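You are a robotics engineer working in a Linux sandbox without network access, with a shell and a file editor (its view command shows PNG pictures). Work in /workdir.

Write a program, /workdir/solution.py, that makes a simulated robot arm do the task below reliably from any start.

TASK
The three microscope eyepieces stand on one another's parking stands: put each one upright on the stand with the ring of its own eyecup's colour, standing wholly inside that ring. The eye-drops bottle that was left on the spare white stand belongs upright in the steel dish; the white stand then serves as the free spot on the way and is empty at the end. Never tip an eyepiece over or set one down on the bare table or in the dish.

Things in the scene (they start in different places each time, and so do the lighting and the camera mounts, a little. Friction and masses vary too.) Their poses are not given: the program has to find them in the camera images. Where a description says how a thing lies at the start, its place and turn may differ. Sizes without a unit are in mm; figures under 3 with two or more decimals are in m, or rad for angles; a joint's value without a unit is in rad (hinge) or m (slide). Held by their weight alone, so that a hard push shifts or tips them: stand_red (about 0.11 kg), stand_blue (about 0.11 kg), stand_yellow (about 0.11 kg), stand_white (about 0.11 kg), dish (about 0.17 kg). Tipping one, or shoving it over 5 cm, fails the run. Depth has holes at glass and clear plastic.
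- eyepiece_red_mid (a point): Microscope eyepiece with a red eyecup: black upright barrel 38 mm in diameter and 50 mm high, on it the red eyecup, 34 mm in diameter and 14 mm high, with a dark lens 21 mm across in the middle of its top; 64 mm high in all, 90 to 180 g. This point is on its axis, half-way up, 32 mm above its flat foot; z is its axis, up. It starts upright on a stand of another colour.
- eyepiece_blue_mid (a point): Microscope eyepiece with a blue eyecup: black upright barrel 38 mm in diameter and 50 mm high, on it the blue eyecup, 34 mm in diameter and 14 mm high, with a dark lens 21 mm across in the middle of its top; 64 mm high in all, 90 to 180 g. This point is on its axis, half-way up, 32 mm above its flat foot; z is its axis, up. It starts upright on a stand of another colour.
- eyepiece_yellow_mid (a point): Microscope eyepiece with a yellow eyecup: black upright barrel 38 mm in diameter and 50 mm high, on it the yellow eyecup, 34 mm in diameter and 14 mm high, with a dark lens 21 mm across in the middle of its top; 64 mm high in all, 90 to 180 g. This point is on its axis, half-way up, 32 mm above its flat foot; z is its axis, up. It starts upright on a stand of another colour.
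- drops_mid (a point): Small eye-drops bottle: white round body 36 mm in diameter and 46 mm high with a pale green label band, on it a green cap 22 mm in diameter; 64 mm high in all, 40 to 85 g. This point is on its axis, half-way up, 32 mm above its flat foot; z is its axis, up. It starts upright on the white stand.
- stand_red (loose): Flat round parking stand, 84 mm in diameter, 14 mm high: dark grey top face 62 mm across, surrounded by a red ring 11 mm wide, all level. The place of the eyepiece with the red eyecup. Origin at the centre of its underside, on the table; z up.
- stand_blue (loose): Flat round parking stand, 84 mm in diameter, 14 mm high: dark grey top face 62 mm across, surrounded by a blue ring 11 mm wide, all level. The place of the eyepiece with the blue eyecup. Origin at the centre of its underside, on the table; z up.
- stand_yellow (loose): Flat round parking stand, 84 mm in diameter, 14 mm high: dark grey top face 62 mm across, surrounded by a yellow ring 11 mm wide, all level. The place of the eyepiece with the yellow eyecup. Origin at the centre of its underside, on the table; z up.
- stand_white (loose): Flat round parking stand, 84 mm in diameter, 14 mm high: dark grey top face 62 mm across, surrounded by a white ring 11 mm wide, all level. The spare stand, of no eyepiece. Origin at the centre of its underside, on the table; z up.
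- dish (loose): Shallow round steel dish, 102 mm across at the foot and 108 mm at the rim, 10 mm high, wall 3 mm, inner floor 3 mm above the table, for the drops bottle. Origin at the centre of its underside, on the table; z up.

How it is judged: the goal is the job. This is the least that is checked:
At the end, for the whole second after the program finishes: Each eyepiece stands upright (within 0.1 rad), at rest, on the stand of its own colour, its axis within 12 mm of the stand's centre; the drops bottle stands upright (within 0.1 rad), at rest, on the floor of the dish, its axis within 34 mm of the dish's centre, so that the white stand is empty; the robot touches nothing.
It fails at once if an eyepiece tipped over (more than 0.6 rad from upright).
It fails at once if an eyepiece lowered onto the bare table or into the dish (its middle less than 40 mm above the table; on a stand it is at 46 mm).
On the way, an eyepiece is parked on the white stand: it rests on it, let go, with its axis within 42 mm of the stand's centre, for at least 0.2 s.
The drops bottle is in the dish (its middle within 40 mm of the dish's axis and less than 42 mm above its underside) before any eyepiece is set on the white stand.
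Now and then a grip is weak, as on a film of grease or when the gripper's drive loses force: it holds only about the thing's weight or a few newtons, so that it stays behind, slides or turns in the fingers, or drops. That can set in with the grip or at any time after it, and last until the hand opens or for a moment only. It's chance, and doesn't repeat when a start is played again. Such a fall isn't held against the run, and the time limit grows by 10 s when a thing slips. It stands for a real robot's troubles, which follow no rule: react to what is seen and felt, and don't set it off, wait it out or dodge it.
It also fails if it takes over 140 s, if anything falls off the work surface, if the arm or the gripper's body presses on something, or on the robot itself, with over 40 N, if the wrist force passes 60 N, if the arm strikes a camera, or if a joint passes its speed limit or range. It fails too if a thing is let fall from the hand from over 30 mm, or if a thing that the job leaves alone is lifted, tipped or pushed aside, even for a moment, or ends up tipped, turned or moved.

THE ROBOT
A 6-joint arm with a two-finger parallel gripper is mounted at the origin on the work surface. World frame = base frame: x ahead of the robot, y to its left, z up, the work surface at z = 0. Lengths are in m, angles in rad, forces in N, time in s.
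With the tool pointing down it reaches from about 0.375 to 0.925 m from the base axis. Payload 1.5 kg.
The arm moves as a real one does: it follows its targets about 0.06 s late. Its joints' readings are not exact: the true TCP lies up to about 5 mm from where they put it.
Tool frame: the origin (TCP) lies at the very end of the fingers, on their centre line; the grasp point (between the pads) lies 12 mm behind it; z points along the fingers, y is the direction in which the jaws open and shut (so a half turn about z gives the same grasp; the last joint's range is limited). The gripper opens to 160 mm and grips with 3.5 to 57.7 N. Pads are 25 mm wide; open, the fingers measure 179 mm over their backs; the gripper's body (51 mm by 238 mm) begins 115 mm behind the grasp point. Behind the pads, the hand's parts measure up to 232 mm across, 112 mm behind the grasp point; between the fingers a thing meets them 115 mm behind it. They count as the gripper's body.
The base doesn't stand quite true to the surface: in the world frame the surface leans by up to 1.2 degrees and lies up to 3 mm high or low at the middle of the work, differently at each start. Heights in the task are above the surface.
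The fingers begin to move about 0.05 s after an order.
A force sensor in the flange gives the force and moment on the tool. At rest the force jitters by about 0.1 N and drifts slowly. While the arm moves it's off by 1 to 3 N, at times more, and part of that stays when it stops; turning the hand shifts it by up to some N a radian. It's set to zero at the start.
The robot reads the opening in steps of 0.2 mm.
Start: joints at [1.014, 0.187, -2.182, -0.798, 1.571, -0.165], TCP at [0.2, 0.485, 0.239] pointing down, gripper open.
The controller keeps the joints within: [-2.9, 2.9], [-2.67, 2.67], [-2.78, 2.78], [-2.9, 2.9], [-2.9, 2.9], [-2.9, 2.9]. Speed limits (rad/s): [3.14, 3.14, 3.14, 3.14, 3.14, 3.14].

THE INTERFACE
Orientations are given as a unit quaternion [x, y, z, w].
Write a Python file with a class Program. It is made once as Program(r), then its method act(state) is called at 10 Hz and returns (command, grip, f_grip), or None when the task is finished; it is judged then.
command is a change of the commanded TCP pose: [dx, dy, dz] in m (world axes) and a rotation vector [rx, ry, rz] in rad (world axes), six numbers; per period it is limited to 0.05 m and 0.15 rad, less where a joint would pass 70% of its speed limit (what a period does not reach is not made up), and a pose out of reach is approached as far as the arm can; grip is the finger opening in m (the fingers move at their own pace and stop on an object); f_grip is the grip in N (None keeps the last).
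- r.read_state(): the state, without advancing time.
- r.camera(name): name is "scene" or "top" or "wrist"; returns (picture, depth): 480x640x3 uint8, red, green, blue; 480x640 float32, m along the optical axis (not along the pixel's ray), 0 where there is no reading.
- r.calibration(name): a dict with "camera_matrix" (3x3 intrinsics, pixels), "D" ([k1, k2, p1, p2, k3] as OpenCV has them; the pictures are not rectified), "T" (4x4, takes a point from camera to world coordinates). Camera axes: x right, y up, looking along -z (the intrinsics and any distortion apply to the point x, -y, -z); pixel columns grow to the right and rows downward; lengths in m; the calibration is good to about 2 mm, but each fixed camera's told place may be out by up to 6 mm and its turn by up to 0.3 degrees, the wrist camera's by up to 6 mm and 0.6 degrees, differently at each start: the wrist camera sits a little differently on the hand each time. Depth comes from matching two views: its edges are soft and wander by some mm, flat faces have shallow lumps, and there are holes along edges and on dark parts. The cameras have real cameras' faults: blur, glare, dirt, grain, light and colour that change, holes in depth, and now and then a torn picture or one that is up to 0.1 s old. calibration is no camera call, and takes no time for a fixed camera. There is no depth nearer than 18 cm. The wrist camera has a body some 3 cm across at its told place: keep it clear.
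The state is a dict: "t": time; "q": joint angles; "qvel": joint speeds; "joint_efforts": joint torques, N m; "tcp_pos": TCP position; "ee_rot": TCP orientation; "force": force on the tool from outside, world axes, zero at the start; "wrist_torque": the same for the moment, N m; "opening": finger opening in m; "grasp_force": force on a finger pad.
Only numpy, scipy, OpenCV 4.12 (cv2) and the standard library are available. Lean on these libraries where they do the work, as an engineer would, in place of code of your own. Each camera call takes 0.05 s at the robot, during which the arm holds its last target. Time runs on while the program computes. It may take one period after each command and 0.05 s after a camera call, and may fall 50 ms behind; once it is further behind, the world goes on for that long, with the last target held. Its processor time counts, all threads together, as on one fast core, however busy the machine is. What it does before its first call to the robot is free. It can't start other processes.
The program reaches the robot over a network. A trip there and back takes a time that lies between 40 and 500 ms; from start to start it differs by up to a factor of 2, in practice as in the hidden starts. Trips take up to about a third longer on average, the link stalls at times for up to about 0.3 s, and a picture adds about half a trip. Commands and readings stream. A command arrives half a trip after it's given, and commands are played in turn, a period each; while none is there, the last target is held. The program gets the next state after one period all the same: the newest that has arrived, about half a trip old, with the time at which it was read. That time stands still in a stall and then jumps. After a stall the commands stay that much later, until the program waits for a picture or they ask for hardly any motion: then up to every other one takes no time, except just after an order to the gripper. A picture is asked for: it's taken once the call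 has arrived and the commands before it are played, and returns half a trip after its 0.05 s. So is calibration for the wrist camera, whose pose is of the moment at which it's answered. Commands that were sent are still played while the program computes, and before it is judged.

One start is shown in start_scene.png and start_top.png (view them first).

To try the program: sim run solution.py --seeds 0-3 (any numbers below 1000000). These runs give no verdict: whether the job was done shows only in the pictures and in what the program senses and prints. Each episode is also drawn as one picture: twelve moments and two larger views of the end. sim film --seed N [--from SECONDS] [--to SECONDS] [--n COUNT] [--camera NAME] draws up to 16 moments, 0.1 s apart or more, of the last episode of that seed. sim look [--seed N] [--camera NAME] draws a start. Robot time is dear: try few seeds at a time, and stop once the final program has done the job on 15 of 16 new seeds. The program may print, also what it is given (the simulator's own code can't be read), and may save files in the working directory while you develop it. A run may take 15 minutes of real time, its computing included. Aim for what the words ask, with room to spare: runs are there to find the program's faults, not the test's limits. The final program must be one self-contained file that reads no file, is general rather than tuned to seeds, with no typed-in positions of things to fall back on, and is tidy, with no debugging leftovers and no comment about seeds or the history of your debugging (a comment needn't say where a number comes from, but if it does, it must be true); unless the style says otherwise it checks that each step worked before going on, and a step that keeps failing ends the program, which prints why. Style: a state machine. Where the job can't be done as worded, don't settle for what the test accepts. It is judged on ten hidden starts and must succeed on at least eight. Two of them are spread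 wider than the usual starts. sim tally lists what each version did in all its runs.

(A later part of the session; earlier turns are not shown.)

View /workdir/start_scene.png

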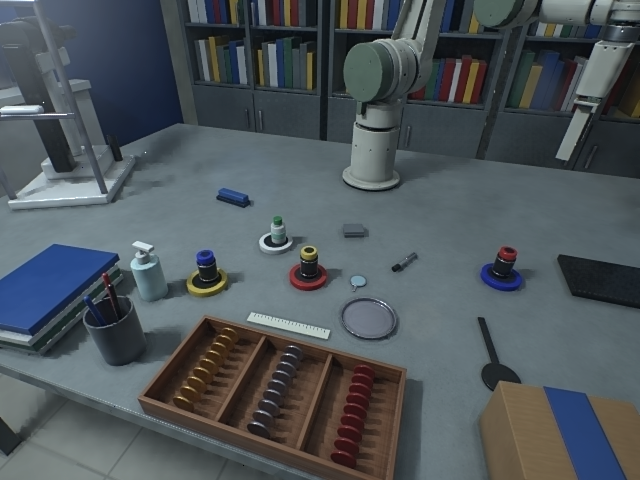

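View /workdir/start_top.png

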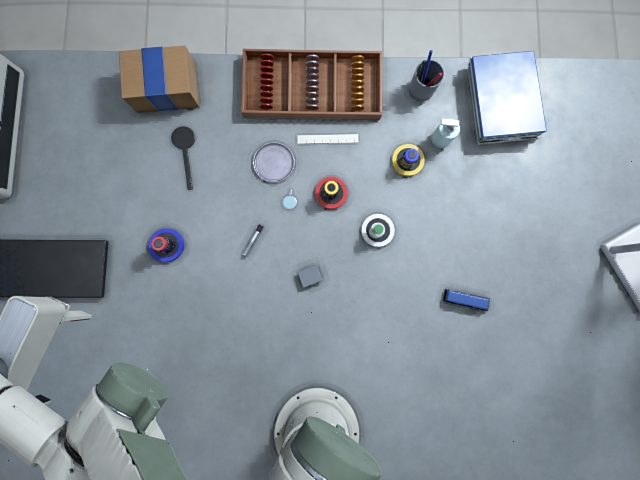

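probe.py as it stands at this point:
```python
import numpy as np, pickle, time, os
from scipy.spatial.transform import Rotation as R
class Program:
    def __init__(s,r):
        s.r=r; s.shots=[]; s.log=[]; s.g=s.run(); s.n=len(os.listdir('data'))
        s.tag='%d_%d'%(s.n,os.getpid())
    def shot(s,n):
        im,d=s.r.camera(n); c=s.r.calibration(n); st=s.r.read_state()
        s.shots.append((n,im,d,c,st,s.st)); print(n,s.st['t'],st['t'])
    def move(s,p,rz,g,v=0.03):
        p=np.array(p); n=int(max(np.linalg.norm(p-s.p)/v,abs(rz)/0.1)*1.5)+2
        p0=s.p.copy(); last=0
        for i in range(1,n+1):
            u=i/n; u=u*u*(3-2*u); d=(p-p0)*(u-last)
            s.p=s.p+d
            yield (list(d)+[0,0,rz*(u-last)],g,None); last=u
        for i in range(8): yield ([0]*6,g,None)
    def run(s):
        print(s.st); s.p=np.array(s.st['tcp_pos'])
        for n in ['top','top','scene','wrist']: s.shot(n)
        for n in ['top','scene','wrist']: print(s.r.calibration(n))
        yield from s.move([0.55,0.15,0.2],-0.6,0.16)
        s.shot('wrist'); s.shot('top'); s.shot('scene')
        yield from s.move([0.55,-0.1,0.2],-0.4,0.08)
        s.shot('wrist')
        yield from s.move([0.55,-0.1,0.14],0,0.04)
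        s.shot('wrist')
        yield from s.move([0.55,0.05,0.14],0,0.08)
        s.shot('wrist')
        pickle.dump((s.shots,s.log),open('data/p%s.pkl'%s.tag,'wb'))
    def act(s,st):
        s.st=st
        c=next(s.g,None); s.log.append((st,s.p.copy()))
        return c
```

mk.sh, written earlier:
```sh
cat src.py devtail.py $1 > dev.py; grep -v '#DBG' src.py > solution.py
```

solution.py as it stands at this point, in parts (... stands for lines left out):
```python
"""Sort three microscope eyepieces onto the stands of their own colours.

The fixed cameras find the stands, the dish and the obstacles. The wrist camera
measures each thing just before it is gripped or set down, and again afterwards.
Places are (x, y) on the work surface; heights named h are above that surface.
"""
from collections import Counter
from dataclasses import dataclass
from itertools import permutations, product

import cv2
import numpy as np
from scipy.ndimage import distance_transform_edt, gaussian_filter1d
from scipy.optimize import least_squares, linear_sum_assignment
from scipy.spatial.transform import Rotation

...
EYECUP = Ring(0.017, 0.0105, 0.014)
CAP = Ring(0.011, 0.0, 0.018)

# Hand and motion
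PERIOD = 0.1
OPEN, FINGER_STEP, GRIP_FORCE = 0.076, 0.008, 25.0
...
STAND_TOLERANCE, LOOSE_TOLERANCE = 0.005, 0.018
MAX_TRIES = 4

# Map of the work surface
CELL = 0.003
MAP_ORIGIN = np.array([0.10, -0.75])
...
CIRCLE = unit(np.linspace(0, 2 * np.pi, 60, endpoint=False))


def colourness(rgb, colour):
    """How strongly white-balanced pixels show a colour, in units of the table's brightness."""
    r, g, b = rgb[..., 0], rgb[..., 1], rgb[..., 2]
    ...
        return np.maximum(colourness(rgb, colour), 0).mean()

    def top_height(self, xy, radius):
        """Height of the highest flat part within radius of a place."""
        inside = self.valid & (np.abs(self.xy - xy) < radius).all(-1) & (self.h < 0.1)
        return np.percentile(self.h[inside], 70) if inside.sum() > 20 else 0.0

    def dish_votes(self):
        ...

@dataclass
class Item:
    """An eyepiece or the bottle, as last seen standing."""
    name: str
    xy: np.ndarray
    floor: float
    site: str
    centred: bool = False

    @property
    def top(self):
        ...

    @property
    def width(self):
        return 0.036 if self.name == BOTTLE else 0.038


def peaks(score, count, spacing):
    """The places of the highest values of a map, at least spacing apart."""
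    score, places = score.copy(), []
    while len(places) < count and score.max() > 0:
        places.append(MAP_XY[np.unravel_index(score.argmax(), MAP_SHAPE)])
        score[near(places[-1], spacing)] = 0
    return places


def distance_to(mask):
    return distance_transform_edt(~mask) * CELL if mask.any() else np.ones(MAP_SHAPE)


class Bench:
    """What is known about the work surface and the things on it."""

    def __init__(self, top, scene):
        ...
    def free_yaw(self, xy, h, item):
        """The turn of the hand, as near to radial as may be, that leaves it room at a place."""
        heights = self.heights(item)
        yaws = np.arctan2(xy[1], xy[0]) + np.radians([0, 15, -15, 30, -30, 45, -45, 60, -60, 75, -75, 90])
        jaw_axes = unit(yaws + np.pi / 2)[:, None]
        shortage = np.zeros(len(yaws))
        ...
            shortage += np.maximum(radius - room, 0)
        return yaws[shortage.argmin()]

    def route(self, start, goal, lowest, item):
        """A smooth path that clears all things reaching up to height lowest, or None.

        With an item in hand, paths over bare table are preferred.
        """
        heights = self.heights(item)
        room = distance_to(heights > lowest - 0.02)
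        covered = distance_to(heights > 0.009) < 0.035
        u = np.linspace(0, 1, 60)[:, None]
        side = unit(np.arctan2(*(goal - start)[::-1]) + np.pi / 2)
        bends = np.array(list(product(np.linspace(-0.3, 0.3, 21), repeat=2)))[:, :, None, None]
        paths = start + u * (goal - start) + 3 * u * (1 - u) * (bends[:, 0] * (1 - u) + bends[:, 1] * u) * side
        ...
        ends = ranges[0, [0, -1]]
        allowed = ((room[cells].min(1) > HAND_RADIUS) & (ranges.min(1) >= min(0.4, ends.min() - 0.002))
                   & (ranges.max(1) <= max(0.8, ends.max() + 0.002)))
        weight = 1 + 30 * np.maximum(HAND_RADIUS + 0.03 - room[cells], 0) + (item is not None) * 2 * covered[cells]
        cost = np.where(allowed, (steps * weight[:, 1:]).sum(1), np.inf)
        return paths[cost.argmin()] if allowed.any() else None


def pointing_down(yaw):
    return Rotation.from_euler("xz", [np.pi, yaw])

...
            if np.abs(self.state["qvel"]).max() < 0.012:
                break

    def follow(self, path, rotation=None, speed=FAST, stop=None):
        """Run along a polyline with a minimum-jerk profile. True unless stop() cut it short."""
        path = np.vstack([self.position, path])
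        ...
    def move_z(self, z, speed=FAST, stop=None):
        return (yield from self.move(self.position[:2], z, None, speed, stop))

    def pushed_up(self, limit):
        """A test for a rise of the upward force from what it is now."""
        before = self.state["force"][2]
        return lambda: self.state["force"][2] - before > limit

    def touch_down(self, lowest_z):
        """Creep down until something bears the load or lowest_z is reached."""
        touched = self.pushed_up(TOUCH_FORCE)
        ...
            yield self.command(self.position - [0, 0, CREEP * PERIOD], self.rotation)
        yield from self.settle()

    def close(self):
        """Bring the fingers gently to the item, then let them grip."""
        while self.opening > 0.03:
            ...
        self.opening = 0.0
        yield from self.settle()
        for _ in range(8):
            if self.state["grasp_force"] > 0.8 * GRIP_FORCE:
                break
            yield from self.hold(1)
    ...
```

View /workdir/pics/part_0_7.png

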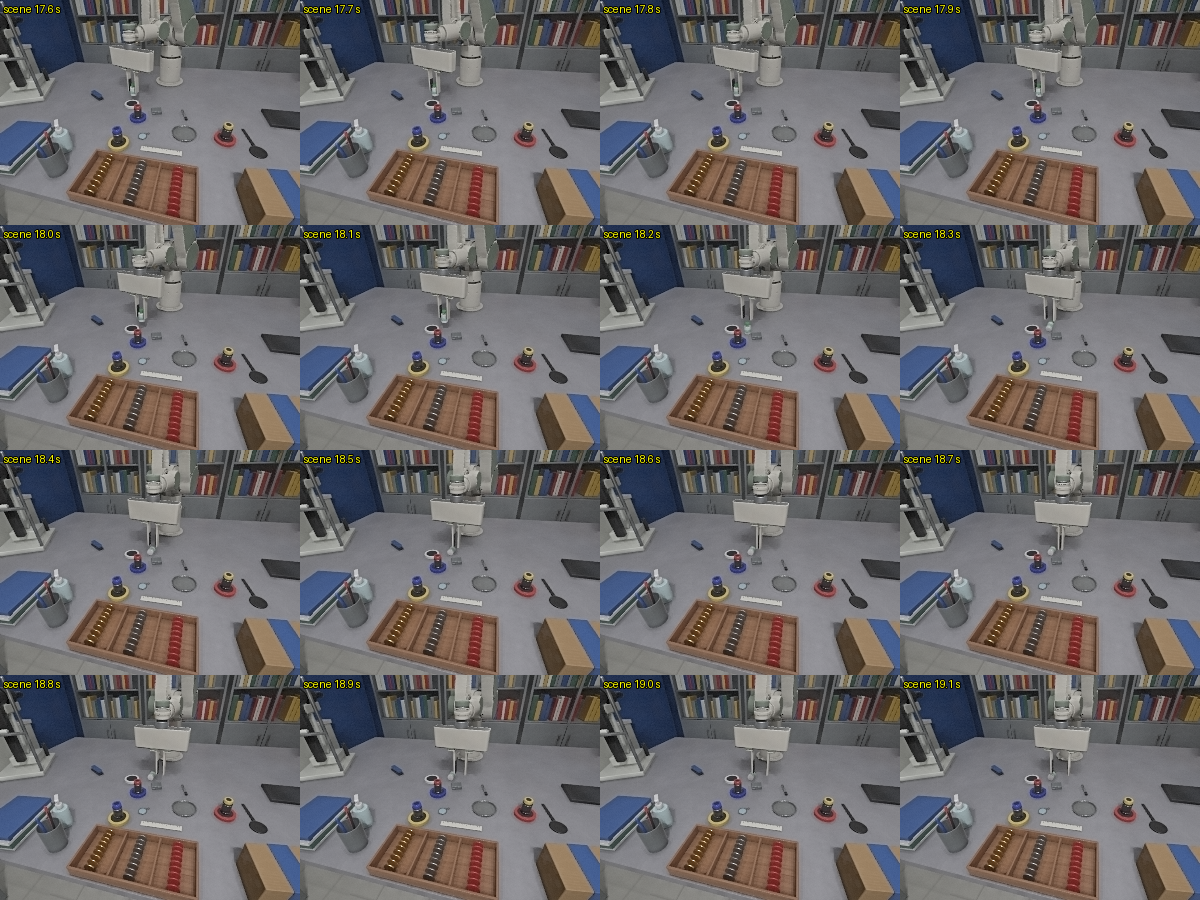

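```bash
cd /workdir; cat src.py > probe.py; cat >> probe.py <<'E'
import pickle
class Program:
    def __init__(s,r): s.arm=Arm(r); s.log=[]; s.g=s.run()
    def run(s):
        a=s.arm
        yield from a.move([.55,.1],.25,pointing_down(0))
        for yaw,t in [(0,.6),(0,-.9),(1.57,-.9),(1.57,1.0)]:
            yield from a.move([.55,.1],.25,pointing_down(yaw)*Rotation.from_rotvec([0,t,0]))
        yield from a.settle()
        pickle.dump(s.log,open('data/kin.pkl','wb'))
    def act(s,st):
        s.arm.state=st; s.log.append(st); return next(s.g,None)
E
sim run probe.py --seeds 1; cat > k.py <<'E'
import pickle,numpy as np
from scipy.spatial.transform import Rotation as R
np.set_printoptions(precision=4,suppress=True,linewidth=160)
L=pickle.load(open('data/kin.pkl','rb'))+[l[0] for l in pickle.load(open('data/r225256_6607.pkl','rb'))[1]]
Q=np.array([l['q'] for l in L]);P=np.array([l['tcp_pos'] for l in L]);M=R.from_quat([l['ee_rot'] for l in L]).as_matrix()
A=[];
for q,m in zip(Q,M):
    r=np.array([np.cos(q[0]),np.sin(q[0]),0]);t=np.array([-r[1],r[0],0]);z=np.array([0,0,1.])
    d=lambda a:np.sin(a)*r+np.cos(a)*z
    A.append(np.stack([z,d(q[1]),d(q[1]-q[2]),d(q[1]-q[2]+q[3]),t,m[:,2],r,d(q[1]+np.pi/2),d(q[1]-q[2]+np.pi/2)],1))
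A=np.vstack(A);x=np.linalg.lstsq(A,P.ravel(),rcond=None)[0];print(x,np.abs(A@x-P.ravel()).max())
for i in range(0,110,6):
    q=Q[i];r=np.array([np.cos(q[0]),np.sin(q[0]),0]);t=np.array([-r[1],r[0],0]);a=q[1]-q[2]+q[3];w=np.sin(a)*r+[0,0,np.cos(a)]
    print(q,M[i,:,2]@t,M[i,:,2]@w,np.arctan2(-M[i,:,1]@w*-1,M[i,:,0]@w))
E
python3 k.py
```

```text
seed 1: ran (12.12 s)
  peaks (forces smoothed over 0.04 s; joint_speed as a share of its limit): {'wrist_N': 3.3, 'joint_speed': 0.71}
seed 1 drawn, picture: /workdir/pics/film_11_1.png
1 run
[0.3396 0.4205 0.3339 0.2065 0.0863 0.2752 0.     0.     0.    ] 7.771561172376096e-16
[ 1.014   0.1923 -2.1896 -0.7919  1.571  -0.1652] 0.00017531462002195688 3.503515644068135e-16 0.16518350953871386
[ 0.9502  0.1573 -2.2174 -0.8024  1.5699 -0.1523] -0.000943124503425364 -1.1976520235547987e-16 0.15230407019108652
[ 0.5473  0.063  -2.304  -0.8059  1.5675 -0.1103] -0.0032854342928316745 7.014325341398885e-17 0.11027215036867496
[ 0.1292  0.1634 -2.1586 -0.7671  1.5664 -0.0173] -0.004427463494919852 -1.2552964471541964e-16 0.017316472144101085
[ 0.0369  0.2263 -2.0664 -0.7403  1.5667  0.0363] -0.004073834927669553 9.857029465028009e-17 -0.036262054939157747
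[ 0.0441  0.3307 -2.4274 -1.601   1.5515  0.0409] -0.019339318281709653 -3.201202380282174e-18 -0.040947294192144636
[ 0.0477  0.4503 -2.5105 -1.9154  1.5427  0.0413] -0.028084595721095566 -3.337536447204962e-17 -0.04133205902140663
[ 0.0405  0.2223 -2.1474 -0.8973  1.564   0.038 ] -0.006827854262453917 4.481363889121285e-17 -0.038035916048915465
[ 0.0297  0.5791 -1.2743  0.3393  1.5829  0.0232] 0.012117569862553192 5.047960146120775e-17 -0.02323288516280917
[ 0.0275  0.8706 -0.7855  0.8423  1.5874  0.016 ] 0.01664106894642748 8.07937249595269e-18 -0.015957871528921558
[ 0.0535  0.8765 -0.7633  0.8565  1.5289 -0.0291] -0.04191441118464957 -2.747565774632389e-16 0.029142630174614645
[ 0.2163  0.7905 -0.9559  0.6931  1.192  -0.3031] -0.36976764258722195 4.1262131250837923e-16 0.30308391375949717
[ 0.3677  0.5304 -1.5444  0.1125  0.8311 -0.761 ] -0.6740842787726395 -4.191334053113241e-17 0.7610350310698026
[ 0.3968  0.4613 -1.7559 -0.1756  0.7414 -0.9647] -0.7375133739545588 -1.9069148217170905e-16 0.9647192068331851
[ 0.3661  0.4207 -1.8181 -0.3115  0.827  -1.0663] -0.6770950366230497 1.7140818652576833e-16 1.0662994377552613
[ 0.1567  0.2718 -1.9977 -0.6627  1.3177 -1.4102] -0.25043185360796216 -9.800520372801598e-17 1.4102377333910636
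[-0.196   0.2353 -2.0865 -0.6599  2.0346 -1.7888] 0.4473524480363014 2.7313840130314154e-16 1.7887706865875184
[-0.3563  0.3156 -2.0236 -0.3482  2.406  -2.1166] 0.7414427487014702 2.8128675798207716e-16 2.1165540484320866
[ 1.0139  0.1923 -2.1896 -0.7919  1.5709 -0.1652] 0.00012355418392165658 -2.237180858521743e-16 0.1651633242946935
```

```bash
cd /workdir; cat > t4.py <<'E'
import pickle,glob,time
from src import *
np.set_printoptions(precision=2,suppress=True,linewidth=160)
ims=[]
for f in sorted(glob.glob('data/r*')):
    shots,log=pickle.load(open(f,'rb'))
    for i,s in enumerate(shots):
        g=s[1].astype(float).mean(2); d=np.abs(np.diff(g,axis=0)).mean(1); from scipy.ndimage import median_filter
        k=d/np.maximum(np.maximum(np.roll(d,1),np.roll(d,-1)),.1); k[[0,-1]]=0
        if k.max()>1.6: print(f,i,s[0],k.argmax(),k.max()); ims.append(s[1][...,::-1])
    V=[View(n,np.median([s[1] for s in shots[k:k+3]],0),shots[k][2],shots[k][3]) for n,k in(('top',0),('scene',3))]
    b=Bench(*V)
    for v in V:
        E=np.array([[ (lambda fit: fit.support*v.ring_colour(EYECUP,n,fit.xy,.078))(v.fit_ring(EYECUP,n,b.sites[st].xy,.078,.018)) for st in EYEPIECES] for n in EYEPIECES])
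        print(E.ravel(),end=' ')
    print(np.array([V[0].fit_ring(STAND_RING,c,b.sites[c].xy,.014).support*b._ring_score(V[0],c,b.sites[c].xy) for c in STANDS]),len(b._find_posts(cv2.medianBlur(np.nan_to_num(V[0].height_map()).astype(np.float32),3))))
print(len(ims))
if ims: cv2.imwrite('a.png',np.hstack(ims[:3]))
E
python3 t4.py
```

```text
data/r224961_3435.pkl 3 scene 192 1.6022677072596083
data/r224961_3435.pkl 4 scene 192 1.6091735052754983
data/r224961_3435.pkl 5 scene 192 1.605573248407643
[0.06 0.44 0.   0.   0.06 0.36 0.49 0.   0.04] [0.   0.16 0.   0.   0.   0.08 0.03 0.   0.  ] [0.49 0.58 0.56 0.58] 7
[0.05 0.48 0.   0.   0.08 0.48 0.47 0.   0.08] [0.   0.24 0.   0.   0.   0.15 0.16 0.   0.  ] [0.53 0.63 0.66 0.64] 7
data/r225249_6608.pkl 0 top 37 1.920075668006621
data/r225249_6608.pkl 1 top 1 1.9845422116527942
data/r225249_6608.pkl 2 top 37 1.8895552223888057
data/r225249_6608.pkl 4 scene 121 1.6040889177348692
data/r225249_6608.pkl 5 scene 121 1.6252032520325204
[0.05 0.45 0.   0.   0.05 0.5  0.46 0.   0.04] [0.   0.19 0.   0.   0.   0.07 0.1  0.   0.  ] [0.58 0.56 0.61 0.46] 7
data/r225252_6606.pkl 0 top 113 2.483059991368149
data/r225252_6606.pkl 1 top 113 2.4800215982721387
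data/r225252_6606.pkl 2 top 113 2.476257133627653
[0.05 0.44 0.   0.   0.06 0.21 0.49 0.   0.03] [0.   0.27 0.   0.   0.   0.19 0.11 0.   0.  ] [0.7  0.54 0.25 0.43] 7
data/r225252_6610.pkl 3 scene 123 1.7822914612502467
data/r225252_6610.pkl 4 scene 123 1.783986736883167
data/r225252_6610.pkl 5 scene 123 1.7199104310505686
[0.07 0.4  0.   0.   0.05 0.53 0.48 0.   0.05] [0.   0.12 0.   0.   0.   0.1  0.18 0.   0.  ] [0.71 0.44 0.6  0.52] 7
data/r225256_6607.pkl 1 top 49 1.8113654757775461
data/r225256_6607.pkl 2 top 49 1.8145512545242624
data/r225256_6607.pkl 29 wrist 454 1.675512260665099
[0.06 0.29 0.   0.   0.03 0.68 0.55 0.   0.05] [0.   0.07 0.   0.   0.   0.09 0.02 0.   0.  ] [0.68 0.37 0.58 0.67] 7
data/r225331_14871.pkl 0 top 147 3.0047556575926526
data/r225331_14871.pkl 1 top 147 2.9412520064205454
data/r225331_14871.pkl 2 top 147 3.0279927548164007
data/r225331_14871.pkl 3 scene 3 1.6486731685189386
data/r225331_14871.pkl 4 scene 3 1.6796249714155043
data/r225331_14871.pkl 5 scene 3 1.662355658198614
[0.05 0.46 0.   0.   0.07 0.36 0.52 0.   0.06] [0.   0.13 0.   0.   0.   0.24 0.33 0.   0.  ] [0.49 0.66 0.5  0.67] 7
[0.08 0.58 0.   0.   0.05 0.38 0.48 0.   0.05] [0.   0.16 0.   0.   0.   0.03 0.   0.   0.  ] [0.65 0.66 0.51 0.71] 7
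23
```

```bash
cd /workdir; python3 - <<'E'
s=open('src.py').read()
def rep(a,b):
    global s
    assert s.count(a)==1,(s.count(a),a)
    s=s.replace(a,b)
def between(a,b,new):
    global s
    i=s.index(a); j=s.index(b,i) if b else len(s)
    s=s[:i]+new+s[j:]
between('"""Sort three','from collections','''"""Sort three microscope eyepieces onto the stands of their own colours.

The fixed cameras find the stands, the dish and the obstacles. The wrist camera
measures each thing just before it is gripped or set down, and again afterwards.

    survey > find_dish > calibrate > choose
    choose > approach > grasp > lift > carry > place > verify > choose

A poor grip leads back to approach, through put_back and back_off. A lost item
leads to search and, if it lies on its side, to pick_up_lying and stand_up.

Places are (x, y) on the work surface; heights named h are above that surface.
"""
''')
between("# Hand and motion","# Map of the work",'''# Arm: link lengths as fitted to its own readings of joints and TCP
SHOULDER_Z, UPPER_ARM, FOREARM, WRIST_LINK, WRIST_SIDE, TOOL = 0.3396, 0.4205, 0.3339, 0.2065, 0.0863, 0.2752
JOINT_LIMITS = np.array([2.9, 2.67, 2.78, 2.9, 2.9, 2.9])

# Hand
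OPEN, FINGER_STEP, GRIP_FORCE = 0.076, 0.008, 18.0
HAND_RADIUS = 0.06                   # room kept round the fingers on the way
BODY_ABOVE = 0.124                   # the gripper's wide parts behind the fingertips
HAND_POINTS = np.array(              # fingers, body and camera, in the tool frame
    list(product((-0.013, 0.013), (-0.05, 0.05), np.linspace(-0.11, -0.035, 5)))
    + list(product((-0.026, 0.026), np.linspace(-0.12, 0.12, 11), np.linspace(-0.21, -BODY_ABOVE, 4)))
    + list(product((0.085,), (-0.04, -0.01), (-0.215, -0.18))))

# Motion
PERIOD = 0.1
GRIP_H = 0.018                       # fingertips above a standing item's foot
LYING_GRIP = 0.028                   # fingertips from a lying item's foot, along its axis
CARRY_H, HOVER_H, TILT_H, OVER_ALL_H = 0.088, 0.108, 0.125, 0.19
ARM_ABOVE = 0.2                      # at the start, what is higher than this is the arm
FAST, CARRY_SPEED, SLOW, LOWERING, CREEP = 0.45, 0.21, 0.12, 0.075, 0.008
ACCELERATION, TURN_SPEED, TILT_SPEED = 0.6, 1.3, 0.7
TOUCH_FORCE, BUMP_FORCE = 3.0, 7.0

# Checks
SLIDE_LIMIT = 0.006
STAND_TOLERANCE, LOOSE_TOLERANCE = 0.005, 0.018
MAX_TRIES = 4

''')
rep('''def colourness(''','''def azimuth(xy):
    return np.arctan2(xy[1], xy[0])


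def colourness(''')
s=s.replace("np.arctan2(*(goal - start)[::-1])","azimuth(goal - start)").replace("yaws = np.arctan2(xy[1], xy[0])","yaws = azimuth(xy)")
rep('''    """An eyepiece or the bottle, as last seen standing."""
    name: str
    xy: np.ndarray
    floor: float
    site: str
    centred: bool = False
''','''    """An eyepiece or the bottle, as last seen."""
    name: str
    xy: np.ndarray
    floor: float                     # height of what it rests on
    site: str
    centred: bool = False
    heading: float = 0.0             # from foot to top, if it lies on its side
''')
rep('''        weight = 1 + 30 * np.maximum(HAND_RADIUS + 0.03 - room[cells], 0) + (item is not None) * 2 * covered[cells]
''','''        weight = 1 + 30 * np.maximum(HAND_RADIUS + 0.03 - room[cells], 0)
        if item is not None:
            weight += 2 * covered[cells] + 15 * np.maximum(0.5 - ranges, 0)
''')
rep("paths over bare table are preferred.","paths over bare table within easy reach are preferred.")
between("def pointing_down","    def hold(",'''def hand(yaw, tilt=0.0):
    """The hand pointing down, then tilted about its jaw axis; a positive tilt raises the camera."""
    return Rotation.from_euler("xz", [np.pi, yaw]) * Rotation.from_rotvec([0, tilt, 0])


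def wrist_joints(position, rotation):
    """Where the two wrist housings are for a TCP pose, or None if the arm can't well take it."""
    x_axis, y_axis, z_axis = rotation.as_matrix().T
    outer = position - TOOL * z_axis
    base = azimuth(outer) - np.arcsin(min(WRIST_SIDE / np.linalg.norm(outer[:2]), 1))
    radial, side = np.r_[unit(base), 0], np.r_[unit(base + np.pi / 2), 0]
    pitch = np.pi / 2 + np.arctan2(-z_axis @ radial, -z_axis[2])
    link = np.sin(pitch) * radial + [0, 0, np.cos(pitch)]
    inner = outer - WRIST_LINK * link
    out, up = inner @ radial, inner[2] - SHOULDER_Z
    cos_elbow = (out ** 2 + up ** 2 - UPPER_ARM ** 2 - FOREARM ** 2) / (2 * UPPER_ARM * FOREARM)
    if abs(cos_elbow) > 0.95 or out < 0.18 or abs(z_axis @ side) > 0.92:
        return None
    elbow = np.arccos(cos_elbow)
    shoulder = np.arctan2(out, up) - np.arctan2(FOREARM * np.sin(elbow), UPPER_ARM + FOREARM * cos_elbow)
    q = [base, shoulder, -elbow, pitch - shoulder - elbow, np.arccos(-z_axis @ side),
         -np.arctan2(y_axis @ link, x_axis @ link)]
    return np.array([inner, outer]) if (np.abs(q) < JOINT_LIMITS - 0.08).all() else None


class Arm:
    """Motion primitives: generators that yield one command a period."""

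    def __init__(self, robot):
        self.robot = robot
        self.state = robot.read_state()
        self.opening = OPEN
        self.position = np.array(self.state["tcp_pos"])
        self.yaw, self.tilt = azimuth(Rotation.from_quat(self.state["ee_rot"]).apply([1, 0, 0])), 0.0
        self.rotation = hand(self.yaw)

    def resync(self):
        """At rest in free air, adopt the reading if the commanded pose has drifted from it."""
        rotation = Rotation.from_quat(self.state["ee_rot"])
        if np.linalg.norm(self.state["tcp_pos"] - self.position) > 0.004:
            self.position = np.array(self.state["tcp_pos"])
        if (rotation * self.rotation.inv()).magnitude() > 0.02:
            self.rotation = rotation

    def command(self, position, rotation):
        change = np.r_[position - self.position, (rotation * self.rotation.inv()).as_rotvec()]
        self.position, self.rotation = np.array(position), rotation
        return change, self.opening, GRIP_FORCE

''')
between("    def follow(","    def pushed_up",'''    def follow(self, path, speed=FAST, stop=None, yaw=None, tilt=None):
        """Run along a polyline with a minimum-jerk profile. True unless stop() cut it short."""
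        path = np.vstack([self.position, path])
        along = np.r_[0, np.cumsum(np.linalg.norm(np.diff(path, axis=0), axis=1))]
        angles = np.array([self.yaw, self.tilt])
        turn = [self.yaw if yaw is None else yaw, self.tilt if tilt is None else tilt] - angles
        duration = max(1.875 * max(along[-1] / speed, *np.abs(turn) / [TURN_SPEED, TILT_SPEED]),
                       np.sqrt(5.8 * along[-1] / ACCELERATION), 2 * PERIOD)
        count = int(np.ceil(duration / PERIOD))
        for u in np.arange(1, count + 1) / count:
            if stop and stop():
                return False
            share = u ** 3 * (10 - 15 * u + 6 * u ** 2)
            self.yaw, self.tilt = angles + share * turn
            position = [np.interp(share * along[-1], along, axis) for axis in path.T]
            yield self.command(position, hand(self.yaw, self.tilt))
        return True

    def move(self, xy, z, speed=FAST, stop=None):
        return (yield from self.follow([np.r_[xy, z]], speed, stop))

    def move_z(self, z, speed=FAST, stop=None):
        return (yield from self.move(self.position[:2], z, speed, stop))

    def tilt_to(self, tilt):
        if tilt != self.tilt:
            yield from self.follow([self.position], tilt=tilt)
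            yield from self.settle()
            self.resync()

''')
between("    def touch_down(","    def close(",'''    def creep_down(self, lowest_z, stop):
        """Go down slowly until stop() or lowest_z, slowest on the last few millimetres."""
        while self.position[2] > lowest_z and not stop():
            speed = CREEP if self.position[2] < lowest_z + 0.008 else 2 * CREEP
            yield self.command(self.position - [0, 0, speed * PERIOD], self.rotation)
        yield from self.settle()

''')
rep("0.8 * GRIP_FORCE","0.9 * GRIP_FORCE")
rep('''    def route(self''','''    def tilted_room(self, xy, h, yaw, tilt, heights):
        """Least height of hand and wrist over things as it tilts and comes down; -1 if out of reach."""
        room = np.inf
        for level, share in ((TILT_H, 0), (TILT_H, 0.5), (TILT_H, 1), (h, 1)):
            position, rotation = np.r_[xy, self.z(xy, level)], hand(yaw, share * tilt)
            joints = wrist_joints(position, rotation)
            if joints is None:
                return -1.0
            housings = joints[:, None] + np.c_[0.05 * CIRCLE[::5], np.full(12, -0.065)]
            points = np.vstack([position + rotation.apply(HAND_POINTS), *housings])
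            below = self.z(points[:, :2], heights[cell_of(points[:, :2])])
            room = min(room, (points[:, 2] - below).min())
        return room

    def free_tilt(self, xy, h, item, choices):
        """The first (yaw, tilt) that leaves room to spare, else the roomiest, else None."""
        heights = cv2.dilate(self.heights(item), np.ones((9, 9)))
        room = np.minimum([self.tilted_room(xy, h, *choice, heights) for choice in choices], 0.02)
        return choices[room.argmax()] if room.max() > 0.005 else None

    def route(self''')
between("class Program:",None,'''class Program:
    """The state machine. Each state is a generator that returns the next state."""

    def __init__(self, robot):
        self.robot = robot
        self.arm = Arm(robot)
        self.home = self.arm.position[:2]
        self.bench = None
        self.camera_shift = np.zeros(3)      # correction of the wrist camera's place, tool frame
        self.item = None                     # the item being moved
        self.target = None                   # name of the site it goes to
        self.foot = np.zeros(3)              # the middle of its foot when gripped, tool frame
        self.upright_tilt = 0.0              # the tilt of the hand that holds it upright
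        self.slide = 0.0                     # how far it has slid down in the fingers
        self.slide_zero = 0.0                # what the camera reads for no slide
        self.failures = Counter()
        self.commands = self.run()

    def act(self, state):
        self.arm.state = state
        return next(self.commands, None)

    def report(self, text):
        print(f"{self.arm.state['t']:6.1f} s  {text}")

    def run(self):
        state = self.survey
        while state is not None:
            try:
                state = yield from state()
            except StepFailed as failure:
                step = state.__name__
                self.report(f"{step} failed: {failure}")
                key = (step, self.item and self.item.name, self.target)
                self.failures[key] += 1
                if self.failures[key] >= MAX_TRIES:
                    self.report(f"giving up: {step} failed {MAX_TRIES} times")
                    return
                state = failure.retry_from or state

    # Seeing and feeling

    def fixed_view(self, name):
        """The median of three pictures, against grain, tears and holes."""
        pictures, depths = map(np.array, zip(*(self.robot.camera(name) for _ in range(3))))
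        depths.sort(axis=0)
        depth = np.where(depths[1] > 0, depths[1], depths[2])
        return View(name, np.median(pictures, axis=0), depth, self.robot.calibration(name))

    def wrist_view(self):
        picture, depth = self.robot.camera("wrist")
        calibration = dict(self.robot.calibration("wrist"))
        calibration["T"] = np.array(calibration["T"])
        calibration["T"][:3, 3] += self.arm.rotation.apply(self.camera_shift)
        view = View("wrist", picture, depth, calibration)
        self.bench.slope = view.slope
        return view

    def measure_stand(self, view, name):
        site = self.bench.sites[name]
        fit = view.fit_ring(STAND_RING, name, site.xy, STAND_H, 0.024)
        self.dbg.append(f"S{fit.support:.2f}/{np.linalg.norm(fit.xy - site.xy) * 1000:.1f}")  #DBG
        if fit.support < 0.25:
            raise StepFailed(f"the {name} stand is not seen (outline {fit.support:.0%})")
        site.xy = fit.xy
        return site

    def measure_item(self, view):
        """Find the item standing near where it is believed to be."""
        item = self.item
        h = item.floor + ITEM_H
        fit = view.fit_ring(item.top, item.name, item.xy, h, 0.027)
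        colour = max(EYEPIECES + (BOTTLE,), key=lambda c: view.ring_colour(item.top, c, fit.xy, h))
        top = view.top_height(fit.xy, 0.008)
        self.dbg.append(f"I{fit.support:.2f}/{(top - h) * 1000:.1f}")  #DBG
        if fit.support < 0.35 or colour != item.name or (top is not None and abs(top - h) > 0.005):
            raise StepFailed(f"the {item.name} item does not stand where expected", self.search)
        item.xy = fit.xy

    def apparent_slide(self, view):
        """How far the item has slid down, from where its top appears in the picture."""
        item, arm = self.item, self.arm
        channel = view.channel(item.name)
        slides = np.arange(-0.008, 0.05, 0.001)
        tops = arm.state["tcp_pos"] + arm.rotation.apply(self.foot + np.outer(slides - ITEM_H, [0, 0, 1]))
        h = (tops[:, 2] - view.surface_z(tops[:, :2]))[:, None]
        centres = (tops[:, :2] - h * view.normal[:2])[:, None]

        def ring(radius, rays):
            return view.sample(channel, centres + radius * rays, h, outside=0.0).mean(1)

        far = CIRCLE[CIRCLE @ (view.origin[:2] - arm.position[:2]) < 0]
        score = ring(item.top.outer - 0.0015, far) - ring(item.top.outer + 0.0015, far)
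        if item.top.inner:
            score += ring(item.top.inner + 0.0015, CIRCLE) - ring(item.top.inner - 0.0015, CIRCLE)
        return slides[score.argmax()]

    def hand_empty(self):
        return self.arm.state["opening"] < 0.015

    def grip_poor(self):
        state = self.arm.state
        return abs(state["opening"] - self.item.width) > 0.003 or state["grasp_force"] < 0.7 * GRIP_FORCE

    def require_good_grip(self, retry_from):
        state = self.arm.state
        if self.grip_poor() or self.slide > SLIDE_LIMIT:
            raise StepFailed(f"poor grip on the {self.item.name} item (opening {state['opening'] * 1000:.0f} mm, "
                             f"force {state['grasp_force']:.0f} N, slid {self.slide * 1000:.0f} mm)", retry_from)

    def require_held(self):
        if self.hand_empty():
            self.item.xy = np.array(self.arm.state["tcp_pos"][:2])
            raise StepFailed(f"the {self.item.name} item slipped out of the hand", self.search)

    # Moving

    def rise(self, h, speed=FAST, stop=None):
        z = self.bench.z(self.arm.position[:2], h)
        if self.arm.position[2] < z - 0.008:
            yield from self.arm.move_z(z, speed, stop)

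    def travel(self, xy, h, yaw, hanging=None):
        """Go to height h over a place, round or else over whatever is in the way.

        hanging is how far a carried item reaches below the fingertips; its loss stops the arm.
        """
        arm, bench = self.arm, self.bench
        load, speed, stop = (None, FAST, None) if hanging is None else (self.item, CARRY_SPEED, self.hand_empty)
        hanging = hanging or 0.0
        if arm.tilt:
            yield from self.rise(TILT_H, SLOW)
            yield from arm.tilt_to(0.0)
        for level in (h, OVER_ALL_H + hanging):
            path = bench.route(arm.position[:2], xy, level - hanging, load)
            if path is not None:
                break
        else:
            raise StepFailed("no free way")
        yield from self.rise(level, speed, stop)
        z = bench.z(path, level)
        z += (arm.position[2] - z[0]) * np.linspace(1, 0, len(z))
        arrived = yield from arm.follow(np.c_[path, z], speed, stop, yaw)
        if arrived and level != h:
            arrived = yield from arm.move_z(bench.z(xy, h), speed, stop)
        if arrived:
            yield from arm.settle()
            arm.resync()

    def set_down(self, floor):
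        """Lower the item until it stands on what is under it."""
        arm = self.arm
        contact_z = self.bench.z(arm.position[:2], floor) - arm.rotation.apply(self.foot)[2]
        above_z = contact_z + 1.2 * max(self.slide, 0) + 0.004
        bumped = arm.pushed_up(BUMP_FORCE)
        if arm.position[2] > above_z:
            yield from arm.move_z(above_z, LOWERING, lambda: bumped() or self.grip_poor())
            yield from arm.settle()
        touched = arm.pushed_up(TOUCH_FORCE)
        yield from arm.creep_down(contact_z - 0.0015, lambda: bumped() or touched() or self.hand_empty())
        self.report(f"slide {self.slide:.3f} down at {arm.state['tcp_pos'][2]-contact_z:.4f} f {arm.state['force'].round(1)} {' '.join(self.dbg)}"); self.dbg.clear()  #DBG
        self.require_held()

    def let_go(self):
        yield from self.arm.open()
        yield from self.rise(HOVER_H)

    # States: getting ready

    dbg = []  #DBG
    def survey(self):
        yield from self.arm.hold(1)
        self.bench = Bench(self.fixed_view("top"), self.fixed_view("scene"))
        self.report(", ".join(f"{item.name} item on {item.site}" for item in self.bench.items.values()))
        return self.find_dish

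    def find_dish(self):
        bench = self.bench
        if not bench.dish_guesses:
            raise StepFailed("nothing looks like the dish", self.survey)
        xy = bench.dish_guesses[0]
        yield from self.travel(xy, OVER_ALL_H, azimuth(xy))
        view = self.wrist_view()
        votes = view.dish_votes() * near(xy, 0.03)
        xy = MAP_XY[np.unravel_index(votes.argmax(), MAP_SHAPE)]
        floor = view.h[view.valid & (np.linalg.norm(view.xy - xy, axis=-1) < DISH_RIM_R) & (view.h < 0.1)]
        floor = np.median(floor) if floor.size else DISH_FLOOR_H
        if votes.max() < 0.33 or abs(floor - DISH_FLOOR_H) > 0.003:
            bench.dish_guesses = bench.dish_guesses[1:] + bench.dish_guesses[:1]
            raise StepFailed(f"no dish here (rim {votes.max():.0%}, floor at {floor * 1000:.0f} mm)")
        bench.sites["dish"] = Site(xy, DISH_FLOOR_H)
        self.report(f"dish votes {votes.max():.2f} floor {floor:.4f} {xy} {bench.dish_guesses[0]}")  #DBG
        return self.calibrate

    def calibrate(self):
        """Find the wrist camera's offset: it makes the white stand seem to move as the hand turns."""
        arm, bench = self.arm, self.bench
        over = bench.sites["white"].xy
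        yaw = bench.free_yaw(over, STAND_H + GRIP_H, bench.items[BOTTLE])
        side = 1 if yaw < azimuth(over) else -1
        seen, axes = [], []
        for turn in (side * np.pi / 2, 0):
            yield from self.travel(over, HOVER_H, yaw + turn)
            seen.append(np.median([self.measure_stand(self.wrist_view(), "white").xy for _ in range(3)], axis=0))
            axes.append(arm.rotation.as_matrix()[:2, :2])
        shift = self.camera_shift[:2] + np.linalg.solve(axes[0] - axes[1], seen[1] - seen[0])
        if np.linalg.norm(shift) > 0.016:
            raise StepFailed(f"implausible camera offset of {np.linalg.norm(shift) * 1000:.0f} mm")
        self.camera_shift[:2] = shift
        self.report(f"wrist camera offset {np.round(shift * 1000, 1)} mm")
        return self.choose

    # States: moving one item

    def choose(self):
        """Pick the next move from where everything stands now."""
        bench = self.bench
        yield from self.arm.hold(1)
        astray = [bench.items[name] for name in EYEPIECES if bench.items[name].site != name]
        astray.sort(key=lambda item: np.linalg.norm(item.xy - self.arm.position[:2]))
        ready = [item for item in astray if bench.occupant(item.name) is None]
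        if bench.items[BOTTLE].site != "dish":
            self.item, self.target = bench.items[BOTTLE], "dish"
        elif ready:
            self.item, self.target = ready[0], ready[0].name
        elif astray:
            self.item, self.target = astray[0], "white"
        else:
            self.report("done: every eyepiece is on its own stand and the bottle is in the dish")
            return None
        return self.approach

    def approach(self):
        item = self.item
        yield from self.travel(item.xy, HOVER_H, self.bench.free_yaw(item.xy, item.floor + GRIP_H, item))
        view = self.wrist_view()
        self.measure_item(view)
        if item.site in STANDS:
            self.measure_stand(view, item.site)
        return self.grasp

    def grasp(self):
        arm, item, bench = self.arm, self.item, self.bench
        axis = item.xy - bench.slope[:2] * (item.floor + ITEM_H / 2)
        yield from arm.move(axis, arm.position[2], SLOW)
        if not (yield from arm.move_z(bench.z(axis, item.floor + GRIP_H), SLOW, arm.pushed_up(BUMP_FORCE))):
            raise StepFailed("the fingers met something on the way down", self.back_off)
        yield from arm.settle()
        self.foot = arm.rotation.inv().apply(np.r_[axis, bench.z(axis, item.floor)] - arm.state["tcp_pos"])
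        self.foot[1] = self.slide = 0.0      # the jaws centre the item
        yield from arm.close()
        self.require_good_grip(self.back_off)
        self.slide_zero = np.clip(self.apparent_slide(self.wrist_view()), -0.008, 0.008)
        return self.lift

    def lift(self):
        arm = self.arm
        yield from arm.move_z(self.bench.z(self.item.xy, max(CARRY_H, self.item.floor + 0.07)), SLOW, self.grip_poor)
        yield from arm.settle()
        if self.hand_empty():
            raise StepFailed(f"the {self.item.name} item stayed behind", self.back_off)
        self.slide = self.apparent_slide(self.wrist_view()) - self.slide_zero
        self.require_good_grip(self.put_back)
        return self.carry

    def carry(self):
        site = self.bench.sites[self.target]
        self.item.site = None
        yaw = self.bench.free_yaw(site.xy, site.floor + GRIP_H, self.item)
        yield from self.travel(site.xy, CARRY_H, yaw, hanging=GRIP_H)
        self.require_held()
        return self.place

    def place(self):
        arm, item, bench = self.arm, self.item, self.bench
        site = bench.sites[self.target]
        yield from arm.hold(1)
        self.require_held()
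        view = self.wrist_view()
        if self.target in STANDS:
            self.measure_stand(view, self.target)
        self.slide = self.apparent_slide(view) - self.slide_zero
        over = site.xy - bench.slope[:2] * site.floor - arm.rotation.apply(self.foot)[:2]
        yield from arm.move(over, arm.position[2], SLOW)
        yield from self.set_down(site.floor)
        item.xy, item.floor = site.xy, site.floor
        yield from self.let_go()
        return self.verify

    def verify(self):
        item, site = self.item, self.bench.sites[self.target]
        yield from self.arm.settle()
        view = self.wrist_view()
        self.measure_item(view)
        if self.target in STANDS:
            self.measure_stand(view, self.target)
        off = np.linalg.norm(item.xy - site.xy)
        item.site = self.target
        self.report(f"{item.name} item stands on {self.target}, {off * 1000:.1f} mm from the centre")
        if off > (STAND_TOLERANCE if self.target in EYEPIECES else LOOSE_TOLERANCE):
            raise StepFailed("too far off centre", self.approach)
        return self.choose

    # States: recovering

    def put_back(self):
        yield from self.set_down(self.item.floor)
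        return self.back_off

    def back_off(self):
        yield from self.let_go()
        return self.approach

    def search(self):
        """Look for an item that is not where it should be, and see how it has come to rest."""
        item = self.item
        item.site = None
        yield from self.arm.open()
        over = item.xy * np.clip(np.linalg.norm(item.xy) - 0.03, 0.4, 0.85) / np.linalg.norm(item.xy)
        yield from self.travel(over, OVER_ALL_H, azimuth(over))
        for _ in range(10):
            before = item.xy
            stray = self.bench.find_stray(self.wrist_view(), item)
            if stray is None:
                raise StepFailed(f"the {item.name} item is not in sight", self.search_widely)
            standing = item.locate(*stray)
            if np.linalg.norm(item.xy - over) > 0.09:
                raise StepFailed(f"the {item.name} item is too far aside to measure")
            if np.linalg.norm(item.xy - before) < 0.0015:
                self.report(f"the {item.name} item {'stands' if standing else 'lies'} at {item.xy.round(3)}")
                return self.approach if standing else self.pick_up_lying
            yield from self.arm.hold(3)
        raise StepFailed(f"the {item.name} item is still rolling")

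    def search_widely(self):
        """Take the arm out of the top camera's way and look over the whole surface."""
        yield from self.travel(self.home, OVER_ALL_H, azimuth(self.home))
        stray = self.bench.find_stray(self.fixed_view("top"), self.item)
        if stray is None:
            raise StepFailed(f"the {self.item.name} item is nowhere to be seen")
        self.item.locate(*stray)
        return self.search

    def pick_up_lying(self):
        """Grip a lying item aslant from its top end, so that a quarter turn of the hand rights it."""
        arm, item, bench = self.arm, self.item, self.bench
        foot = item.xy - ITEM_H / 2 * unit(item.heading)
        xy = foot + LYING_GRIP * unit(item.heading)
        axis_h = item.floor + item.width / 2
        choices = [(azimuth(xy) + wrapped(item.heading + turn - azimuth(xy)), sign * slant)
                   for slant in np.radians([40, 48, 32, 24]) for turn, sign in ((np.pi, 1), (0, -1))]
        choice = bench.free_tilt(xy, axis_h, item, choices)
        if choice is None:
            raise StepFailed(f"the hand can't get at the lying {item.name} item", self.search)
        yaw, tilt = choice
        self.report(f"pick yaw {yaw:.2f} tilt {tilt:.2f} head {item.heading:.2f} floor {item.floor:.4f}")  #DBG
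        yield from self.travel(xy, TILT_H, yaw)
        yield from arm.tilt_to(tilt)
        yield from arm.move(xy, bench.z(xy, axis_h + 0.01), SLOW, arm.pushed_up(BUMP_FORCE))
        yield from arm.settle()
        touched = arm.pushed_up(TOUCH_FORCE)
        yield from arm.creep_down(bench.z(xy, axis_h - 0.005), touched)
        if touched():
            yield from arm.move_z(arm.state["tcp_pos"][2] + 0.002)
        self.foot = arm.rotation.inv().apply(np.r_[foot, bench.z(foot, axis_h)] - arm.position)
        self.upright_tilt, self.slide = tilt - np.sign(tilt) * np.pi / 2, 0.0
        yield from arm.close()
        self.require_good_grip(self.search)
        return self.stand_up

    def stand_up(self):
        """Take an item that was gripped lying to its site, turn it upright there and set it down."""
        arm, item, bench = self.arm, self.item, self.bench
        site = bench.sites[self.target]
        choices = [(azimuth(site.xy) + turn, self.upright_tilt)
                   for turn in sorted(np.radians(np.arange(-150, 151, 15)), key=abs)]
        choice = bench.free_tilt(site.xy, site.floor + LYING_GRIP, item, choices)
        if choice is None:
            raise StepFailed(f"no room to stand the {item.name} item up on {self.target}")
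        self.report(f"stand {choice}")  #DBG
        over = site.xy - hand(*choice).apply(self.foot)[:2]
        yield from self.travel(over, TILT_H, choice[0], hanging=0.04)
        self.require_held()
        yield from arm.tilt_to(self.upright_tilt)
        self.slide = 0.005                   # this grip is known less well: start to creep sooner
        yield from self.set_down(site.floor)
        item.xy, item.floor = site.xy, site.floor
        yield from arm.open()
        yield from self.travel(site.xy, HOVER_H, arm.yaw)
        return self.verify
''')
rep('''    centred: bool = False
''','')
rep('''        return 0.036 if self.name == BOTTLE else 0.038
''','''        return 0.036 if self.name == BOTTLE else 0.038

    def locate(self, xy, h, colour):
        """Take the pose from the places, heights and colours of its pixels. True if it stands."""
        top = np.percentile(h, 95)
        if top > ITEM_H - 0.005:
            self.xy, self.floor = np.median(xy[h > top - 0.008], axis=0), max(top - ITEM_H, 0)
            return True
        self.floor = max(top - self.width, 0)
        upper = h > top - 0.013
        middle = xy[upper].mean(0)
        axis = np.linalg.eigh(np.cov(xy[upper].T))[1][:, 1]
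        along = (xy[upper] - middle) @ axis
        top_end = xy[colour > 0.7 * np.percentile(colour, 98)].mean(0)
        self.xy = middle + axis * np.percentile(along, [1, 99]).mean()
        self.heading = azimuth(axis * np.sign((top_end - self.xy) @ axis))
        return False
''')
rep('''def colourness(''','''def wrapped(angle):
    return (angle + np.pi) % (2 * np.pi) - np.pi


def colourness(''')
rep('''"""Height of the highest flat part within radius of a place."""''','''"""Height of the highest flat part near a place; None where the depth has a hole."""''')
rep("if inside.sum() > 20 else 0.0","if inside.sum() > 20 else None")
rep("inside = self.valid & (np.abs(self.xy - xy) < radius).all(-1) & (self.h < 0.1)","inside = self.valid & (np.abs(self.xy - xy) < radius).all(-1) & (self.h < 0.1)")
rep("{(top - h) * 1000:.1f}\")  #DBG","{((top or 0) - h) * 1000:.1f}\")  #DBG")
open('src.py','w').write(s)
E
sh mk.sh drop.py; sim run dev.py --seeds 8-9
```

```text
seed 8: stopped at 150.01 s: out of time (150.01 s, 1.99 s of it while the program computed)
  peaks (forces smoothed over 0.04 s; joint_speed as a share of its limit): {'wrist_N': 7.86, 'joint_speed': 0.46}
  printed:
       0.1 s  yellow item on red, red item on blue, blue item on yellow, green item on white
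       4.7 s  dish votes 0.68 floor 0.0029 [0.631 0.171] [0.634 0.168]
      11.4 s  wrist camera offset [2.6 0.6] mm
      18.9 s  carry failed: the green item slipped out of the hand
      21.6 s  search failed: the green item is too far aside to measure
      24.0 s  the green item lies at [0.593 0.056]
      24.0 s  pick yaw 1.31 tilt 0.70 head -1.83 floor 0.0002
      33.1 s  stand (np.float64(0.2646421766484784), np.float64(-0.8726646259971648))
      45.7 s  slide 0.005 down at -0.0008 f [1.1 5.  2.2] S0.91/9.3 S0.89/0.2 S0.88/0.1 S0.83/3.9 S0.84/0.0 S0.84/0.0 I0.68/0.1 S0.84/2.7
      51.4 s  green item stands on dish, 2.4 mm from the centre
      59.5 s  carry failed: the red item slipped out of the hand
      62.5 s  the red item lies at [0.484 0.193]
      62.5 s  pick yaw -0.93 tilt 0.70 head 2.21 floor 0.0000
      71.4 s  stand (np.float64(0.22181289817825886), np.float64(-0.8726646259971648))
      83.6 s  slide 0.005 down at -0.0008 f [1.2 5.  2.8] I0.70/-0.0 I0.78/0.5 S0.72/7.4
      89.2 s  red item stands on white, 1.2 mm from the centre
      99.9 s  carry failed: the blue item slipped out of the hand
     102.5 s  search failed: the blue item is too far aside to measure
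     104.9 s  the blue item lies at [ 0.435 -0.016]
     104.9 s  pick yaw 1.63 tilt 0.70 head -1.52 floor 0.0000
     114.5 s  stand (np.float64(0.4702930583270438), np.float64(-0.8726646259971648))
     127.8 s  slide 0.005 down at -0.0007 f [0.8 4.  1.9] I0.80/0.5 S0.84/0.6 I0.64/0.4 S0.89/8.2
     133.4 s  blue item stands on blue, 1.5 mm from the centre
     143.7 s  carry failed: the yellow item slipped out of the hand
     146.8 s  the yellow item lies at [ 0.544 -0.187]
     146.8 s  pick yaw 0.40 tilt 0.42 head -2.75 floor 0.0000
seed 9: stopped at 140.01 s: out of time (140.01 s, 1.93 s of it while the program computed)
  peaks (forces smoothed over 0.04 s; joint_speed as a share of its limit): {'wrist_N': 10.05, 'joint_speed': 0.5}
  printed:
       0.1 s  yellow item on red, red item on blue, blue item on yellow, green item on white
       5.3 s  dish votes 0.64 floor 0.0029 [ 0.427 -0.222] [ 0.433 -0.219]
      11.4 s  wrist camera offset [-0.3 -3.5] mm
      18.8 s  carry failed: the green item slipped out of the hand
      21.7 s  the green item lies at [ 0.556 -0.129]
      21.7 s  pick yaw -1.67 tilt 0.42 head 1.47 floor 0.0002
      30.1 s  stand (np.float64(-0.7412449389173124), np.float64(-1.1519173063162573))
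      42.6 s  slide 0.005 down at -0.0015 f [-3.4 -2.2  4.5] S0.94/13.3 S0.97/0.0 S0.97/0.0 S0.96/4.9 S0.94/0.0 S0.93/0.0 I0.77/0.4 S0.93/3.5
      49.1 s  green item stands on dish, 2.5 mm from the centre
      57.6 s  carry failed: the blue item slipped out of the hand
      60.6 s  the blue item lies at [0.584 0.016]
      60.6 s  pick yaw -1.63 tilt 0.70 head 1.52 floor 0.0002
      70.3 s  stand (np.float64(-0.18324525961649185), np.float64(-0.8726646259971648))
      83.0 s  slide 0.005 down at -0.0010 f [-3.6 -1.9  5.5] I0.88/0.2 I0.81/0.7 S0.80/9.6
      88.6 s  blue item stands on white, 1.5 mm from the centre
      98.8 s  carry failed: the yellow item slipped out of the hand
     101.6 s  the yellow item lies at [0.567 0.042]
     101.6 s  pick yaw 1.84 tilt 0.70 head -1.30 floor 0.0004
     111.3 s  stand (np.float64(0.027983030149105897), np.float64(-0.8726646259971648))
     124.3 s  slide 0.005 down at 0.0013 f [-2.3 -1.1  8.6] I0.82/0.8 S0.82/0.9 I1.00/0.8 S0.82/12.5
     129.9 s  yellow item stands on yellow, 1.4 mm from the centre
     139.2 s  carry failed: the red item slipped out of the hand
seed 8 drawn, picture: /workdir/pics/film_13_8.png
seed 9 drawn, picture: /workdir/pics/film_13_9.png
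2 run
```

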